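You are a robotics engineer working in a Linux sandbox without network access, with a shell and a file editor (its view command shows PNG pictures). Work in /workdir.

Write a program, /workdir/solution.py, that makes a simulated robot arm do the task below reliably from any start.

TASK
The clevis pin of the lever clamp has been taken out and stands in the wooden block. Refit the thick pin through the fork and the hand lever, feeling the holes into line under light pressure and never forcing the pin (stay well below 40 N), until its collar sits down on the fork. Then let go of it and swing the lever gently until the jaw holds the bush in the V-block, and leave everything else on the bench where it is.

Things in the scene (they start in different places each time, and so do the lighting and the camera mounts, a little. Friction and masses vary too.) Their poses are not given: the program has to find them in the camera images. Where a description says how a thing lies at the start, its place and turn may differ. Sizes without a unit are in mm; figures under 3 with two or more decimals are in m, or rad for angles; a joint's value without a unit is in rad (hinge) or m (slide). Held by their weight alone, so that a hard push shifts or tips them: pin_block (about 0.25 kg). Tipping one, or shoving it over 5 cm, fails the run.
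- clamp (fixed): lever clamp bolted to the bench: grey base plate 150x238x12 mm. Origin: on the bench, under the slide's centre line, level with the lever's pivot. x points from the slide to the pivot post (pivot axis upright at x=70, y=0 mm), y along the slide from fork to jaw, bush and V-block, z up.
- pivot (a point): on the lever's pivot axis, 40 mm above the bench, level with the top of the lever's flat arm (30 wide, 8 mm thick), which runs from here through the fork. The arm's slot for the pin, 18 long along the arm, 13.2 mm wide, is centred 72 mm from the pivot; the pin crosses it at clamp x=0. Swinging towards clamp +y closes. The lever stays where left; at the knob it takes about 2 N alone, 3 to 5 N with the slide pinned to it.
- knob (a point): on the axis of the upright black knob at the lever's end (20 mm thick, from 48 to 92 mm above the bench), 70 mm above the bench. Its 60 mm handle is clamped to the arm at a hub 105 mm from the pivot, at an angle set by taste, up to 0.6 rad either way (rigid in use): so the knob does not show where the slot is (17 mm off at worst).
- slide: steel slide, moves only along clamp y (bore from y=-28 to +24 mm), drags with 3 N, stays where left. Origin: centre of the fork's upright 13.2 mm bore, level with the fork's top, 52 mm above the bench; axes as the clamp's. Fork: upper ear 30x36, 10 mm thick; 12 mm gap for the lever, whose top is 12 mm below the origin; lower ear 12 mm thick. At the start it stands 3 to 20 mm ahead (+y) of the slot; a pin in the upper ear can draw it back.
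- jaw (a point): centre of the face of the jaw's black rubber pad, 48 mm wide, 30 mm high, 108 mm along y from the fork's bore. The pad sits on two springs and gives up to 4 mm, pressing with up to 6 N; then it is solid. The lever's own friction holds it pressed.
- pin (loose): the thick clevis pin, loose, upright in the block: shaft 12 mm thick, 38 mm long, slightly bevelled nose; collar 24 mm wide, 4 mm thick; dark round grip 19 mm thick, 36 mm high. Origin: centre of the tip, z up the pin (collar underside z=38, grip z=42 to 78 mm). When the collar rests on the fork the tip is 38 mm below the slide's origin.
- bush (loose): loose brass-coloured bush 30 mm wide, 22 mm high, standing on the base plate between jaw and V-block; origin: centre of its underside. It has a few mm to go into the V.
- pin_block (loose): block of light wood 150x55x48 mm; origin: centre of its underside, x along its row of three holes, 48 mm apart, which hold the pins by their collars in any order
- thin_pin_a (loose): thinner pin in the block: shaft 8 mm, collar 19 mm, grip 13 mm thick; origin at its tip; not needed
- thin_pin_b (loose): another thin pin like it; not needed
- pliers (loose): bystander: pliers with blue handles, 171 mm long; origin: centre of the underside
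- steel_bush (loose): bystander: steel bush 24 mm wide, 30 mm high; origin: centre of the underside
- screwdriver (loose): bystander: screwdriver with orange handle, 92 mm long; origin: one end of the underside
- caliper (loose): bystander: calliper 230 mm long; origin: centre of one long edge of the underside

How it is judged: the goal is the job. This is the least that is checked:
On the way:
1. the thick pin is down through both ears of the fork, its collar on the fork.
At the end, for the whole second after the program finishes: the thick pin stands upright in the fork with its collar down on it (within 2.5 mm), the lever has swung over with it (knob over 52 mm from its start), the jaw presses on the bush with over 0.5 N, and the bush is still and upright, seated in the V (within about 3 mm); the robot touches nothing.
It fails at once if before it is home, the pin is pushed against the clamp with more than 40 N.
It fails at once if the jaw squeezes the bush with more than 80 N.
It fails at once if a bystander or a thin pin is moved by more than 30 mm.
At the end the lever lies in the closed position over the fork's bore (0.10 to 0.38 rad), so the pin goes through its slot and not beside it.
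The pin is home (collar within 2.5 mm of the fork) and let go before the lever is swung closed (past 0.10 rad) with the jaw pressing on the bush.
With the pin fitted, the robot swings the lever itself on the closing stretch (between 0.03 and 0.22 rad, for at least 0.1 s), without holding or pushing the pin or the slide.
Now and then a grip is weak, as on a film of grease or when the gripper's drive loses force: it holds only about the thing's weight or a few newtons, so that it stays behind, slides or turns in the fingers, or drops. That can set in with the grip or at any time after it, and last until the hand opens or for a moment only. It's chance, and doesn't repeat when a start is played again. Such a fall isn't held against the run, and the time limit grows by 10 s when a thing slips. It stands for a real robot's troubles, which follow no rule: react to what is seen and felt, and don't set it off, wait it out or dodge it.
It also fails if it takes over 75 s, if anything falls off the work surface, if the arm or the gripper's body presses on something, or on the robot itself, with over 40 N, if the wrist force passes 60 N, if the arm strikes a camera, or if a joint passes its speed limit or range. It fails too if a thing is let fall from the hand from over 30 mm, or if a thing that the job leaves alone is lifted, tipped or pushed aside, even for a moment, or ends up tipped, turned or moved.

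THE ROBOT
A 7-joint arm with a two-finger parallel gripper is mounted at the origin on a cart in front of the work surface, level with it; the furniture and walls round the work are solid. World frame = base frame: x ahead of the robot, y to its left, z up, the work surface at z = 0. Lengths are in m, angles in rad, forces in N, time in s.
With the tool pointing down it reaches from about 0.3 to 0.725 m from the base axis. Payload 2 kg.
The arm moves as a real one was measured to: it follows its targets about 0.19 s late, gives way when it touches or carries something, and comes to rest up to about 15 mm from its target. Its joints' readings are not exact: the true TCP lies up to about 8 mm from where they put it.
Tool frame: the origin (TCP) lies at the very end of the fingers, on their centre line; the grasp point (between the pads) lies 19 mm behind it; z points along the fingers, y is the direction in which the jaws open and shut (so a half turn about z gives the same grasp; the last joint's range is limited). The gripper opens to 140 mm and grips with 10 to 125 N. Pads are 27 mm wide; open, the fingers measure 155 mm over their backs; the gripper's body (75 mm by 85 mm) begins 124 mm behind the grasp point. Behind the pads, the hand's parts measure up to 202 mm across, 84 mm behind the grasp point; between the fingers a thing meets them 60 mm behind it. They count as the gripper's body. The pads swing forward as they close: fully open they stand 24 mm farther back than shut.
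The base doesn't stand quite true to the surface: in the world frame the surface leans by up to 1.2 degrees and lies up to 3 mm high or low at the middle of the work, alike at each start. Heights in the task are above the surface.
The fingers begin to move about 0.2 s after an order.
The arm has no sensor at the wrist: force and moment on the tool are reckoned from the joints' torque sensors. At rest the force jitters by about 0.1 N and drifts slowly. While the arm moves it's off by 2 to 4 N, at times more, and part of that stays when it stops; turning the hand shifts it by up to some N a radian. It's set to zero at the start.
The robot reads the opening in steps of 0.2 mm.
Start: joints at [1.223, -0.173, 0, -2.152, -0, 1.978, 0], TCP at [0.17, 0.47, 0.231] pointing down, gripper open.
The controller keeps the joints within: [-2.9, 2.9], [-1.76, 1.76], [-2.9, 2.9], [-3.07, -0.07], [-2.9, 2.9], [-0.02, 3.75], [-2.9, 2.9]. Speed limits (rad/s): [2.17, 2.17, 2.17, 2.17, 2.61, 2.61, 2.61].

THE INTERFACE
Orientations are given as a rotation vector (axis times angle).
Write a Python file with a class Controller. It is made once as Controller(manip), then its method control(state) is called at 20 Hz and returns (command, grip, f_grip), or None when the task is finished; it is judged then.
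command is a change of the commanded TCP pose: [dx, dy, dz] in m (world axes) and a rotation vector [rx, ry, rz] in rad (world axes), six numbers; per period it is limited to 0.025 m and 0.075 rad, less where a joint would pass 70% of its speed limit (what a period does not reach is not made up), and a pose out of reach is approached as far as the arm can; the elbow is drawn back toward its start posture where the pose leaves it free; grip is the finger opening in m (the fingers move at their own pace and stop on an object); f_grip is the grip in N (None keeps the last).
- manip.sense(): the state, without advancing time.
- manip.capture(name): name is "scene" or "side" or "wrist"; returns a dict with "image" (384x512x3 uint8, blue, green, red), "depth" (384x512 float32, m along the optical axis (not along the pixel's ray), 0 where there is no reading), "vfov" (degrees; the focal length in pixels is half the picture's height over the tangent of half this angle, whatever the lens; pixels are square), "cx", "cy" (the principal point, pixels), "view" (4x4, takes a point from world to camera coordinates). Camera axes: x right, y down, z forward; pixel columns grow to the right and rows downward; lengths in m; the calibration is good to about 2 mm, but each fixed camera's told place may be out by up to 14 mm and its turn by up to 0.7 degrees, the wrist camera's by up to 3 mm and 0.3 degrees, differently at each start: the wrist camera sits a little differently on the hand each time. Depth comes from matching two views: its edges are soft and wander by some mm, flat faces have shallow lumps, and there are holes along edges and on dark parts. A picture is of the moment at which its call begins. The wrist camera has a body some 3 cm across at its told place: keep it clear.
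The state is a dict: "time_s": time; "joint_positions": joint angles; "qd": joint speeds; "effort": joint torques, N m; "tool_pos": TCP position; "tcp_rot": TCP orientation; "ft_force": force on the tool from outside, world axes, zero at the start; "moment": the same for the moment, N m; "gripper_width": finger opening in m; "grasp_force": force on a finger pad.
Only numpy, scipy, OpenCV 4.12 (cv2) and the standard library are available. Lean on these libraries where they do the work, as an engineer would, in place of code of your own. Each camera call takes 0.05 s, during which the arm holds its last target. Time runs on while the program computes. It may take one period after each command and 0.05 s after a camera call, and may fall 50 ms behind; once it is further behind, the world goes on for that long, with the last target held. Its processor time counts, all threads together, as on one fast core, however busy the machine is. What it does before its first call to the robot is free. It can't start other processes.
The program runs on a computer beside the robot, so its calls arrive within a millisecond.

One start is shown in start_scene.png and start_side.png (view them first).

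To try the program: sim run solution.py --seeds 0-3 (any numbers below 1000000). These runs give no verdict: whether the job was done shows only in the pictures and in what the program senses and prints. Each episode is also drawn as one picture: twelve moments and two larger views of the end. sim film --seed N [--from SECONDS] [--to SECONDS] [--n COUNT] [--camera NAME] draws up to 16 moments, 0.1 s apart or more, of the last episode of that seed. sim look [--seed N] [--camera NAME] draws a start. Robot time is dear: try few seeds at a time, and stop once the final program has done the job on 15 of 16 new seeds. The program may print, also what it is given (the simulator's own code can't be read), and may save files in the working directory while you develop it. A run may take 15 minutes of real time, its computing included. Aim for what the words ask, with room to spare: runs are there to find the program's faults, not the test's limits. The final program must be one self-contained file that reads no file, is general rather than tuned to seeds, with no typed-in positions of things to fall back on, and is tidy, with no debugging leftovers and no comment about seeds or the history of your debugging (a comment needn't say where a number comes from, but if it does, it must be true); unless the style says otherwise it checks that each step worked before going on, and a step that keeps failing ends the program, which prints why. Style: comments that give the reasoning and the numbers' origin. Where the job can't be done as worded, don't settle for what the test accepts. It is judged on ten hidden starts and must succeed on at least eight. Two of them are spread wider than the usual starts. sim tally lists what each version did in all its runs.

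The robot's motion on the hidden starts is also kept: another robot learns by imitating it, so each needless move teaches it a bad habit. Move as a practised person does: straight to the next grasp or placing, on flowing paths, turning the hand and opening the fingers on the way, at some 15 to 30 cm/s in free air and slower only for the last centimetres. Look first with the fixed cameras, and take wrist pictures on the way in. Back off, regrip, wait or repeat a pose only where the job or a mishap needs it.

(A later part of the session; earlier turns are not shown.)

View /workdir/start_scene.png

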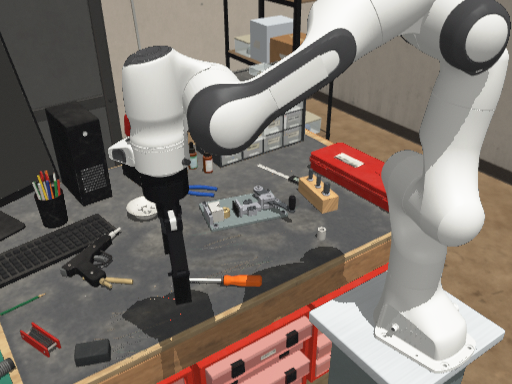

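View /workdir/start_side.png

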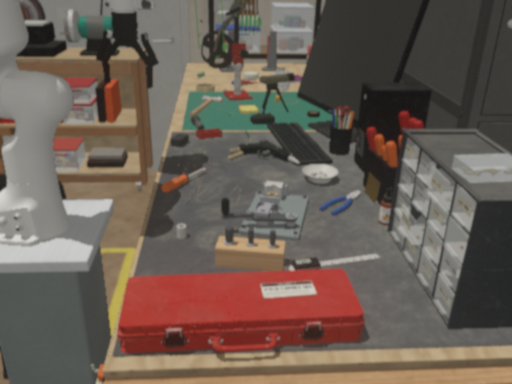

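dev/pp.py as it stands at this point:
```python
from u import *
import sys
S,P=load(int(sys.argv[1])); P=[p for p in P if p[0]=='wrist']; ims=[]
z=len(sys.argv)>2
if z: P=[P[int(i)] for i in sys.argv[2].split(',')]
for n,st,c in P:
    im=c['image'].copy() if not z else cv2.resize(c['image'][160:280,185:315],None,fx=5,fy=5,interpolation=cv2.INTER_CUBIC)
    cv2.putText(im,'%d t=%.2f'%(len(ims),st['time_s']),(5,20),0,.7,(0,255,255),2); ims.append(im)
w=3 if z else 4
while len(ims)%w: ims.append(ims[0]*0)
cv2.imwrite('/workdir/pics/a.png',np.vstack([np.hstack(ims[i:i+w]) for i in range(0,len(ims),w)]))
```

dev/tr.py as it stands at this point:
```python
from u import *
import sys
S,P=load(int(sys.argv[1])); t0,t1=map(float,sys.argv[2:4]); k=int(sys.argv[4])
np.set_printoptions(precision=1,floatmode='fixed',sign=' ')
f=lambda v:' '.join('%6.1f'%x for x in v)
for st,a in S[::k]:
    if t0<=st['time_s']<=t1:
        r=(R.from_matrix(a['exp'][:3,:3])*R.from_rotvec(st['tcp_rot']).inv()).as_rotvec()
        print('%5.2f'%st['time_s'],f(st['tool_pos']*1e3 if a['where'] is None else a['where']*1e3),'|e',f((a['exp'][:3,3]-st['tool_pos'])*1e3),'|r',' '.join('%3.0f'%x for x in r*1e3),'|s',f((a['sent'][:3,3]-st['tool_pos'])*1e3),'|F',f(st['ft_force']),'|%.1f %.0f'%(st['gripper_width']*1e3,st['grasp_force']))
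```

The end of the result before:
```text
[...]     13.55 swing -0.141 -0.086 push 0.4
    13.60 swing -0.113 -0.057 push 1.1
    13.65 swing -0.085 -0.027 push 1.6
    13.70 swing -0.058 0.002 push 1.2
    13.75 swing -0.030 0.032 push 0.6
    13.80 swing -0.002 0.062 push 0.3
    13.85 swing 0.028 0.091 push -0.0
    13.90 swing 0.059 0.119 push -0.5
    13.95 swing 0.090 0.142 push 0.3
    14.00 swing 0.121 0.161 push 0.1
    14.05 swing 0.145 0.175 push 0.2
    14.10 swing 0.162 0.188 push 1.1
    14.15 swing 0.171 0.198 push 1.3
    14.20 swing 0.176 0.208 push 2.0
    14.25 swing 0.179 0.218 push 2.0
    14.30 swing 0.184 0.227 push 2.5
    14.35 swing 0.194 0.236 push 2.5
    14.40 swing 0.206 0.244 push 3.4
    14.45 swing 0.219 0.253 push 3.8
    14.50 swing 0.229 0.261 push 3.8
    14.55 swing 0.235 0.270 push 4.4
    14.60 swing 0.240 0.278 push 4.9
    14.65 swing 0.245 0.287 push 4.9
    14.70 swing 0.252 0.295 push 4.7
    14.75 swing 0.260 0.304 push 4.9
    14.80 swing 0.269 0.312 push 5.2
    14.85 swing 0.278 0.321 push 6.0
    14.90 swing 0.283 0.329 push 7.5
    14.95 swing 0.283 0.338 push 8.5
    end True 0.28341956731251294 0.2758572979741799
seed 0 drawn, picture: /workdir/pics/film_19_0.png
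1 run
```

```bash
cd /workdir/dev; python3 pp.py -1; python3 tr.py -1 0 13 2
```

View /workdir/pics/film_19_0.png

View /workdir/pics/a.png

```text
 0.00  170.2  469.4  230.5 |e    0.0    0.0    0.0 |r   0   0   0 |s   -0.1   -0.1   -0.0 |F    0.0    0.0    0.0 |139.9 0
 0.20  170.2  469.4  230.5 |e   -0.0   -0.0    0.0 |r  -0  -0  -0 |s   -0.0   -0.0   -0.0 |F   -0.1   -0.1   -0.0 |139.9 0
 0.30  170.2  469.4  230.5 |e    0.0   -0.0    0.0 |r  -0   0  -0 |s   -0.0   -0.0   -0.0 |F   -0.1   -0.2    0.0 |139.9 0
 0.40  170.2  469.4  230.5 |e   -0.0   -0.0   -0.0 |r  -0  -0  -0 |s    1.2   -2.5    0.0 |F   -0.0   -0.2    0.1 |139.9 0
 0.50  170.2  469.4  230.4 |e    0.0   -0.0    0.0 |r   0  -0  -0 |s    6.5   -9.9   -0.1 |F   -0.0   -0.3    0.1 |139.9 0
 0.60  170.8  468.6  229.8 |e    0.2   -0.2    0.4 |r   1  -1  -0 |s   15.3  -19.7    0.3 |F   -0.5    0.2   -0.6 |139.9 0
 0.70  174.6  464.4  228.1 |e   -0.6    0.3    1.5 |r   4  -3   2 |s   21.4  -30.7    0.9 |F   -2.0    1.5   -1.4 |139.9 0
 0.80  182.9  455.7  226.4 |e   -2.5    1.0    1.8 |r   5  -6   6 |s   24.6  -41.3   -1.0 |F   -0.9    2.6   -0.8 |139.9 0
 0.90  193.8  442.9  225.1 |e   -3.3    1.0    0.8 |r   0  -8   9 |s   29.5  -49.5   -4.9 |F    0.2    2.1   -1.6 |139.9 0
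 1.00  205.4  425.7  223.4 |e   -1.2    1.1   -0.4 |r  -4 -11   9 |s   37.6  -52.8   -8.3 |F   -0.3    1.5   -1.2 |139.9 0
 1.10  219.9  405.2  220.4 |e    0.4    1.1   -1.0 |r  -8  -9   5 |s   39.9  -52.2   -9.6 |F   -0.2    0.5   -1.1 |139.9 0
 1.20  237.3  383.2  216.3 |e    0.3    1.6   -0.7 |r -10  -4   3 |s   39.5  -50.0   -8.8 |F    1.7    0.9   -1.4 |139.9 0
 1.30  254.5  361.1  211.8 |e    0.3    1.9   -0.1 |r  -8  -3   4 |s   40.2  -48.6   -7.7 |F   -0.5   -0.1    0.2 |139.9 0
 1.40  271.4  340.3  207.7 |e    0.6    1.0    0.2 |r  -6  -1   4 |s   41.2  -50.0   -7.3 |F    1.2    2.4   -2.1 |139.9 0
 1.50  288.6  319.9  204.0 |e    0.8   -0.3    0.2 |r  -5   0   3 |s   41.9  -51.7   -7.4 |F    1.2    1.8   -1.1 |139.9 0
 1.60  305.9  298.7  200.2 |e    0.7   -0.7    0.2 |r  -4   1   1 |s   42.3  -51.5   -7.6 |F    2.4    1.6   -2.2 |139.9 0
 1.70  323.6  276.7  196.4 |e    0.3   -0.5    0.1 |r  -4   1   1 |s   43.2  -50.4   -9.6 |F    0.2   -1.4   -0.7 |139.9 0
 1.80  340.8  254.8  192.9 |e    0.4   -0.3   -0.2 |r  -4   3   1 |s   46.4  -49.3  -11.5 |F    3.0   -2.3   -1.2 |139.9 0
 1.90  357.2  233.0  189.8 |e    1.2   -0.2   -0.9 |r  -3   5   0 |s   51.0  -49.0  -11.8 |F    2.9   -2.4   -0.9 |139.9 0
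 2.00  373.6  212.2  185.4 |e    2.1   -1.1   -0.3 |r  -2   7   0 |s   54.0  -51.5   -9.7 |F    1.3   -0.2   -3.0 |139.9 0
 2.10  390.6  191.2  180.6 |e    2.3   -1.8    0.7 |r  -1   5  -0 |s   54.1  -51.5   -8.3 |F    1.5   -1.4   -2.4 |139.9 0
 2.20  409.1  169.2  176.8 |e    1.1   -1.5    0.7 |r   2   4  -0 |s   50.9  -48.1   -9.0 |F    1.8    0.4   -1.0 |139.9 0
 2.30  427.7  145.8  173.5 |e   -0.2    0.1    0.2 |r   6   3   0 |s   50.2  -44.6  -10.2 |F    2.7   -0.4   -1.1 |139.9 0
 2.40  444.6  124.1  169.9 |e    0.2    0.2   -0.0 |r   6  -1   2 |s   53.1  -47.1  -10.6 |F    3.2   -1.5   -2.1 |139.9 0
 2.50  461.8  103.6  166.1 |e    0.2   -1.1   -0.0 |r   3  -2   2 |s   53.8  -50.1  -10.8 |F    4.3   -2.8   -3.1 |139.9 0
 2.60  479.8   81.7  162.3 |e   -0.5   -0.9   -0.0 |r   4   1   1 |s   53.9  -50.2  -11.1 |F    4.1   -2.8   -2.4 |139.9 0
 2.70  496.9   59.5  158.5 |e   -0.3   -0.4   -0.1 |r   4  -0   2 |s   55.6  -50.7  -11.5 |F    3.2   -3.7   -2.6 |139.9 0
 2.85  521.7   27.8  153.0 |e    0.8   -1.2   -0.2 |r   5  -1  -5 |s   55.9  -54.6  -11.5 |F    4.5   -6.0   -1.4 |139.9 0
 2.95  536.7   10.5  149.4 |e    3.0   -5.6   -0.5 |r   5  -1  -7 |s   56.5  -66.0  -12.4 |F    3.6   -2.0    0.7 |139.9 0
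 3.05  557.8  -12.7  146.6 |e   -0.7   -4.2   -1.5 |r   3   7   4 |s   43.0  -53.4  -12.4 |F    7.6   -3.4   -2.1 |139.9 0
 3.20  584.3  -54.8  139.5 |e   -2.9    7.3    0.2 |r   8   1  -0 |s   27.3  -13.2   -3.2 |F    4.9   -6.4   -1.0 |139.9 0
 3.30  594.7  -72.2  133.5 |e   -0.2    8.3    3.3 |r   8  -5   3 |s   27.6   -5.9    3.7 |F    3.9   -6.4   -2.9 |139.9 0
 3.40  603.4  -77.6  130.8 |e    0.7    1.7    3.9 |r   4  -4  -7 |s   22.2  -15.9    0.1 |F    3.0   -4.6   -1.3 |139.9 0
 3.50  610.7  -79.3  131.8 |e   -0.4   -4.1    0.9 |r  -1  -0 -12 |s   16.6  -21.5  -10.6 |F    3.2   -1.8   -0.3 |130.1 0
 3.60  615.6  -84.2  131.4 |e   -1.1   -3.1   -1.8 |r  -0   3  -8 |s   16.9  -11.8  -16.2 |F    3.9   -4.0   -1.8 |105.1 0
 3.70  617.9  -90.0  126.4 |e    0.0    0.8   -1.4 |r   0   3  -4 |s   18.0   -2.9  -10.7 |F    3.9   -3.5   -1.4 |80.2 0
 3.80  620.1  -92.6  119.5 |e    1.1    2.1    0.5 |r  -1   1   0 |s   13.1   -2.8   -2.6 |F    3.7   -5.2   -1.2 |55.2 0
 3.95  624.0  -91.4  113.7 |e    0.5   -0.5    1.1 |r  -2  -1  -3 |s    4.0   -5.1  -13.6 |F    3.0   -3.6   -1.0 |44.9 0
 4.05  625.2  -90.4  112.2 |e   -0.1   -1.9   -0.3 |r  -3  -0  -4 |s    2.5   -5.6  -28.2 |F    3.0   -1.5   -0.0 |44.9 0
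 4.15  625.2  -91.1  106.6 |e   -0.0   -1.3   -0.9 |r  -4  -0  -3 |s    3.4   -5.0  -33.1 |F    4.5   -1.6    1.0 |44.9 0
 4.25  624.4  -92.8   94.8 |e    0.7    0.2   -0.0 |r  -4  -1  -0 |s    5.7   -2.5  -26.0 |F    6.6   -4.4    0.4 |44.9 0
 4.35  624.2  -94.1   80.9 |e    0.8    1.1    1.1 |r  -2  -1   1 |s    6.3   -1.8  -12.9 |F    2.7   -5.2   -4.4 |44.9 0
 4.45  624.9  -93.7   70.1 |e    0.0    0.5    0.9 |r  -1   0  -1 |s    5.0   -3.9   -2.6 |F    4.8   -4.3   -2.8 |44.9 0
 4.55  625.7  -92.9   65.1 |e   -0.7   -0.5   -0.3 |r  -2   2  -2 |s   -0.4   -4.4    0.5 |F    4.4   -4.0   -0.3 |44.9 0
 4.65  625.6  -93.4   64.2 |e   -0.7   -0.1   -1.2 |r  -1   1  -2 |s    0.4   -2.9    0.1 |F    3.6   -4.4   -0.0 |44.9 0
 4.75  625.1  -94.1   63.7 |e   -0.2    0.6   -0.7 |r   0  -0  -1 |s    1.0   -2.1    1.3 |F    3.9   -4.2   -0.4 |44.9 0
 4.85  624.8  -93.8   63.1 |e    0.1    0.4   -0.1 |r  -1  -1  -1 |s    1.5   -3.7    2.3 |F    3.7   -3.8    1.3 |22.6 1
 5.00   82.9 -147.9  -46.4 |e   -0.0   -0.2   -0.2 |r   0  -1  -2 |s   -2.8   -1.7   12.1 |F    3.5   -3.6   -1.3 |15.9 59
 5.10   82.9 -147.9  -46.4 |e   -0.0   -0.2    0.2 |r   1  -1  -1 |s   -1.6   -1.9   27.8 |F    3.4   -3.8   -1.5 |15.9 59
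 5.20   83.7 -148.0  -44.7 |e   -0.7   -0.1    2.3 |r  -0   1  -1 |s   -3.1   -1.3   47.9 |F    2.1   -4.4   -2.3 |15.9 59
 5.30   83.9 -148.1  -37.0 |e   -0.8    0.1    4.1 |r  -0   1  -1 |s   -3.8   -1.0   60.2 |F    4.9   -2.7   -4.8 |15.9 59
 5.40   84.2 -148.0  -20.3 |e   -1.2   -0.1    2.9 |r   0   0  -1 |s   -5.1   -2.5   58.0 |F    4.3   -4.3   -3.9 |15.9 59
 5.55   84.9 -147.9   13.1 |e   -1.8   -0.3   -1.1 |r  -1   4  -1 |s  -13.2    3.0   37.8 |F    4.6   -1.9   -0.3 |15.9 59
 5.65   84.5 -147.9   30.7 |e   -1.4    0.2   -0.1 |r  -1   7  -1 |s  -25.9   17.6   27.2 |F    3.9   -4.6   -0.8 |15.9 59
 5.75   78.6 -144.8   42.0 |e    2.2    0.4    2.3 |r  -0  -5  -0 |s  -23.0   29.5   18.8 |F    5.4   -4.3   -0.4 |15.9 59
 5.85   74.1 -135.0   49.7 |e    1.9   -1.0    2.0 |r   1  -8   0 |s  -37.4   38.6   10.1 |F    6.8   -3.2   -1.9 |15.9 59
 5.95   67.9 -120.3   54.2 |e    0.1   -1.5   -0.5 |r   1  -5   2 |s  -46.5   47.1    3.2 |F    6.3   -5.1   -2.1 |15.9 59
 6.05   55.8 -101.1   55.4 |e    1.0   -0.7   -2.3 |r   1  -4   3 |s  -43.7   50.2   -0.7 |F    4.0   -4.1   -1.6 |15.9 59
 6.15   41.3  -77.4   54.6 |e    2.3   -0.7   -2.2 |r   1  -4   3 |s  -35.8   44.1   -1.2 |F    5.5   -2.8   -0.6 |15.9 59
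 6.25   27.8  -52.6   52.9 |e    2.5   -1.4   -1.2 |r   1  -2   2 |s  -25.3   32.1    0.2 |F    3.5   -2.3   -2.3 |15.9 59
 6.35   16.2  -31.1   51.2 |e    2.0   -1.4   -0.2 |r   2  -1   1 |s  -14.1   20.7    2.1 |F    4.6   -2.1   -1.5 |15.9 59
 6.45    8.2  -15.8   50.8 |e    0.8   -0.3    0.3 |r   0  -1   1 |s   -6.4   11.4    3.1 |F    3.3   -2.0   -1.4 |15.9 59
 6.60    2.6   -4.8   50.3 |e   -1.1    2.0    0.3 |r  -1   0   1 |s    0.1    3.8   -3.7 |F    3.7   -3.2   -1.2 |15.9 59
 6.70    1.2   -2.9   49.7 |e   -1.2    2.6    0.1 |r  -1  -1   1 |s    2.3    3.4  -11.0 |F    4.9   -1.8   -1.7 |15.9 59
 6.80    0.3   -2.0   47.2 |e   -0.4    2.0   -0.2 |r  -1  -1  -1 |s    4.0    1.9  -16.5 |F    2.4   -2.4   -1.8 |15.9 59
 6.90   -0.3   -1.5   42.0 |e    0.2    1.1   -0.6 |r  -1   0  -2 |s    5.5    0.8  -17.9 |F    3.5   -2.4    0.8 |15.9 59
 7.05   -0.7   -1.1   31.4 |e    0.6    0.8   -0.4 |r  -1  -1  -1 |s    6.9    2.0  -13.5 |F    3.1   -4.2   -2.2 |15.9 59
 7.15    0.3   -0.9   25.0 |e   -0.3    0.6   -1.2 |r  -1   1  -1 |s    4.3    2.1  -10.9 |F    3.3   -3.4   -0.2 |15.9 59
 7.25    1.4   -0.7   19.3 |e   -1.3    0.5   -1.1 |r  -0   4  -2 |s    3.3    1.7   -6.5 |F    5.7   -3.5   -3.6 |15.9 59
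 7.35    0.3   -0.6   14.6 |e   -0.2    0.6   -0.1 |r   0   1  -2 |s    5.6    2.4   -3.8 |F    4.6   -4.9   -2.7 |15.9 59
 7.45   -0.2   -0.6   12.0 |e    0.2    0.6    0.3 |r   0  -0  -2 |s    5.3    2.3   -3.7 |F    5.3   -5.6   -3.2 |15.9 59
 7.55    0.5   -0.4   10.7 |e   -0.5    0.3   -0.4 |r   0   1  -2 |s    3.5    1.6   -5.0 |F    6.1   -3.5   -2.0 |15.9 59
 7.70    0.2   -0.1    8.2 |e   -0.2    0.1   -0.6 |r   0   0  -2 |s    4.8    1.5   -5.1 |F    6.4   -2.6   -2.5 |15.9 59
 7.80   -0.3   -0.1    6.3 |e    0.3    0.1   -0.4 |r   0  -0  -2 |s    5.7    1.6   -5.3 |F    6.1   -2.2   -2.6 |15.9 59
 7.90    0.1   -0.1    4.4 |e   -0.0    0.0   -0.4 |r   0   1  -2 |s    4.8    1.4   -4.9 |F    6.4   -2.6   -1.5 |15.9 59
 8.00    0.3   -0.0    2.3 |e   -0.2   -0.0   -0.1 |r   0   1  -2 |s    4.5    1.2   -3.9 |F    5.2   -3.3   -1.2 |15.9 59
 8.10    0.1    0.0    0.3 |e   -0.1   -0.0    0.2 |r   1  -1  -2 |s    4.3    1.3   -3.3 |F    6.2   -2.2   -1.4 |15.9 59
 8.20    0.3    0.1   -1.1 |e   -0.3   -0.1   -0.0 |r   1   0  -2 |s    3.7    0.9   -4.0 |F    5.6   -2.8   -0.9 |15.9 59
 8.35    0.2    0.3   -2.8 |e   -0.2   -0.4   -0.6 |r   0   1  -2 |s    4.5    0.3   -4.4 |F    4.5   -3.9    0.1 |15.9 59
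 8.45    0.3    0.4   -3.8 |e   -0.2   -0.5   -1.0 |r   0   1  -2 |s    3.8   -0.2   -5.1 |F    3.8   -3.3    2.9 |15.9 59
 8.55    0.4    0.4   -3.9 |e   -0.3   -0.5   -2.2 |r   0   2  -2 |s    4.0   -0.3   -6.4 |F    3.7   -3.6    2.4 |15.9 59
 8.65    0.4    0.4   -3.9 |e   -0.3   -0.5   -2.9 |r   0   2  -2 |s    3.9   -0.4   -6.9 |F    3.5   -3.7    3.2 |15.9 59
 8.75    0.6    0.4   -4.1 |e   -0.6   -0.6   -3.2 |r   0   2  -2 |s    5.1   -0.4   -6.9 |F    4.4   -2.5    0.5 |15.9 59
 8.85   -0.0    0.0   -6.2 |e   -0.1   -0.0   -1.7 |r   0   2  -2 |s    5.1   -4.2   -2.0 |F    4.0   -2.5   -0.1 |15.9 59
 8.95   -0.1   -0.0   -8.8 |e    0.2   -0.8    0.4 |r   1  -0  -2 |s    1.6  -11.0    4.3 |F    3.5   -2.9   -0.6 |15.9 59
 9.05   -0.2   -0.4   -9.6 |e    0.5   -2.8    1.1 |r   0  -1  -1 |s    0.3  -17.5    5.4 |F    3.3   -1.5   -1.3 |15.9 59
 9.15   -0.1   -2.2   -9.6 |e    0.5   -4.3    1.3 |r  -0  -1   3 |s   -0.2  -19.4    6.2 |F    3.7    0.0   -0.7 |15.9 59
 9.25   -0.0   -6.3   -9.7 |e    0.3   -3.6    1.5 |r  -0  -1   4 |s   -0.8  -13.8    6.6 |F    3.3   -0.7    0.2 |15.9 59
 9.35    0.1  -10.6   -9.8 |e   -0.0   -1.3    2.0 |r  -0  -1   3 |s   -0.0   -7.7    5.3 |F    5.4   -0.5   -0.9 |15.9 59
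 9.45    0.1  -12.5   -9.8 |e   -0.1   -0.2    1.8 |r  -0  -1   4 |s    2.4   -5.2    1.6 |F    3.4   -1.1   -1.9 |15.9 59
 9.55    0.1  -12.5   -9.8 |e   -0.1   -0.4    0.9 |r  -0  -1   4 |s    3.7   -4.8   -2.4 |F    3.9   -1.8   -2.0 |15.9 59
 9.65    0.1  -12.5  -10.0 |e   -0.2   -0.2   -0.4 |r  -0  -1   4 |s    3.7   -4.3   -5.3 |F    3.7   -2.4   -1.4 |15.9 59
 9.75    0.2  -12.4  -11.2 |e   -0.1   -0.0   -0.8 |r  -1   1   4 |s    4.7   -4.3   -5.5 |F    4.2   -3.6   -1.7 |15.9 59
 9.85   -0.1  -12.3  -13.0 |e    0.2    0.1   -0.7 |r  -1   2   3 |s    5.6   -4.4   -4.7 |F    5.1   -3.2   -0.3 |15.9 59
10.00   -0.1  -12.2  -15.5 |e    0.1    0.1   -0.4 |r  -1   1   3 |s    5.1   -4.6   -3.3 |F    3.7   -4.7   -0.0 |15.9 59
10.10   -0.0  -12.1  -16.9 |e    0.1    0.0   -0.1 |r  -1   0   3 |s    4.6   -4.8   -5.0 |F    3.9   -2.5    0.7 |15.9 59
10.20    0.2  -12.1  -17.9 |e   -0.2   -0.0   -0.7 |r  -0   0   3 |s    3.8   -4.9   -6.7 |F    4.2   -2.7   -0.2 |15.9 59
10.30    0.1  -12.0  -19.7 |e   -0.1   -0.1   -0.8 |r  -1   1   3 |s    4.6   -5.1   -6.5 |F    5.1   -3.2   -0.0 |15.9 59
10.40   -0.0  -11.9  -22.0 |e    0.0   -0.2   -0.4 |r  -1   1   3 |s    5.1   -5.2   -5.7 |F    4.5   -2.1   -0.3 |15.9 59
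10.50    0.0  -11.8  -24.2 |e   -0.1   -0.3   -0.2 |r  -0   1   3 |s    4.8   -5.5   -6.0 |F    4.2   -1.1   -0.9 |15.9 59
10.60    0.1  -11.8  -26.1 |e   -0.2   -0.4   -0.4 |r  -0   0   3 |s    4.1   -5.7   -6.6 |F    4.2   -1.5   -0.3 |15.9 59
10.75    0.1  -11.7  -29.3 |e   -0.1   -0.5   -0.5 |r  -0   0   2 |s    4.6   -5.9   -6.6 |F    4.0   -1.5    0.1 |15.9 59
10.85    0.0  -11.6  -31.2 |e   -0.0   -0.6   -0.7 |r  -0   1   2 |s    4.9   -6.2   -6.5 |F    3.8   -1.0    1.1 |15.9 59
10.95    0.0  -11.5  -33.4 |e   -0.1   -0.6   -0.5 |r  -1   1   2 |s    4.9   -6.3   -6.0 |F    4.1   -0.8   -1.1 |15.9 59
11.05    0.1  -11.4  -35.5 |e   -0.1   -0.7   -0.5 |r  -0   0   2 |s    4.5   -6.4   -5.8 |F    4.4   -1.5   -1.5 |15.9 59
11.15    0.1  -11.4  -37.5 |e   -0.2   -0.8   -0.4 |r  -0  -0   2 |s    4.4   -6.6   -5.1 |F    3.1   -2.0   -2.1 |15.9 59
11.25    0.2  -11.2  -39.0 |e   -0.2   -0.9   -0.7 |r  -1   0   2 |s    4.3   -7.1   -6.9 |F    1.9   -2.3   -0.2 |15.9 59
11.35    0.3  -11.2  -39.0 |e   -0.3   -0.9   -2.5 |r  -1   0   2 |s    4.3   -7.0   -9.0 |F    1.0   -2.1    1.4 |15.9 59
11.45  534.2   39.4   67.8 |e    0.0    0.0    0.0 |r   0   0   0 |s    1.1   -4.9    1.9 |F    0.6   -2.2    2.9 |15.9 59
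11.55  534.2   39.4   67.8 |e   -0.0   -0.0    0.0 |r  -0   0  -0 |s    1.1   -5.0    1.9 |F    0.5   -2.3    3.7 |15.9 59
11.65  534.3   39.5   67.8 |e   -0.0   -0.1   -0.1 |r  -0   0  -0 |s    1.0   -5.0    1.7 |F    1.2   -2.6    0.2 |15.9 59
11.75  534.3   38.9   67.8 |e   -0.1    0.5   -0.0 |r  -0   0   1 |s    0.2   -3.2    2.4 |F    3.2   -4.4   -2.4 |38.2 0
11.90  534.4   37.3   67.8 |e   -0.2    2.1   -0.0 |r  -0   0   4 |s  -17.0   -3.2    8.3 |F    5.2   -4.3   -2.7 |44.9 0
12.00  533.2   37.2   67.7 |e   -1.0    1.8    0.3 |r  -0  -1   4 |s  -36.3   -9.5   12.3 |F    6.3   -4.4   -2.9 |44.9 0
12.10  525.8   36.9   67.7 |e   -0.7    0.4    0.9 |r  -1  -2   1 |s  -50.0  -16.4   14.7 |F    5.8   -3.5   -1.1 |44.9 0
12.20  511.4   34.2   69.3 |e    0.2    0.0    0.4 |r  -1  -2  -1 |s  -52.4  -16.5   11.8 |F    5.0   -2.1   -1.3 |44.9 0
12.30  492.4   28.7   72.5 |e    1.0    1.3   -1.3 |r   0  -2  -2 |s  -43.1  -10.8    4.8 |F    3.9   -2.8   -1.3 |44.9 0
12.40  473.3   24.0   75.3 |e    1.2    1.5   -2.5 |r  -0   1  -1 |s  -26.6   -8.4   -0.7 |F    2.6   -4.3   -2.0 |44.9 0
12.50  457.4   22.0   75.9 |e    1.3   -0.1   -1.7 |r  -1   3  -2 |s  -10.1   -8.8   -0.9 |F    6.1   -3.5   -0.1 |44.9 0
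12.60  447.5   20.9   74.9 |e    1.5   -1.3    0.1 |r  -1   0  -1 |s    0.0   -7.5    1.9 |F    4.2   -2.5   -0.8 |44.9 0
12.70  444.5   19.8   74.1 |e    0.7   -1.1    1.2 |r  -1  -2   0 |s    1.7   -5.7    4.1 |F    4.6   -3.1   -1.9 |44.9 0
12.80  444.6   19.0   74.1 |e    0.3   -0.3    1.2 |r  -1  -2   2 |s    2.0   -3.8    4.6 |F    6.0   -2.2   -1.2 |44.9 0
12.90  444.6   18.8   74.1 |e    0.3   -0.1    1.2 |r  -1  -2   3 |s    2.2   -3.6    5.1 |F    5.5   -2.7   -1.0 |35.1 0
13.00  444.6   18.8   74.2 |e    0.2   -0.1    1.1 |r  -1  -2   2 |s    1.9   -3.8    4.6 |F    4.7   -2.8   -0.0 |18.9 18
```

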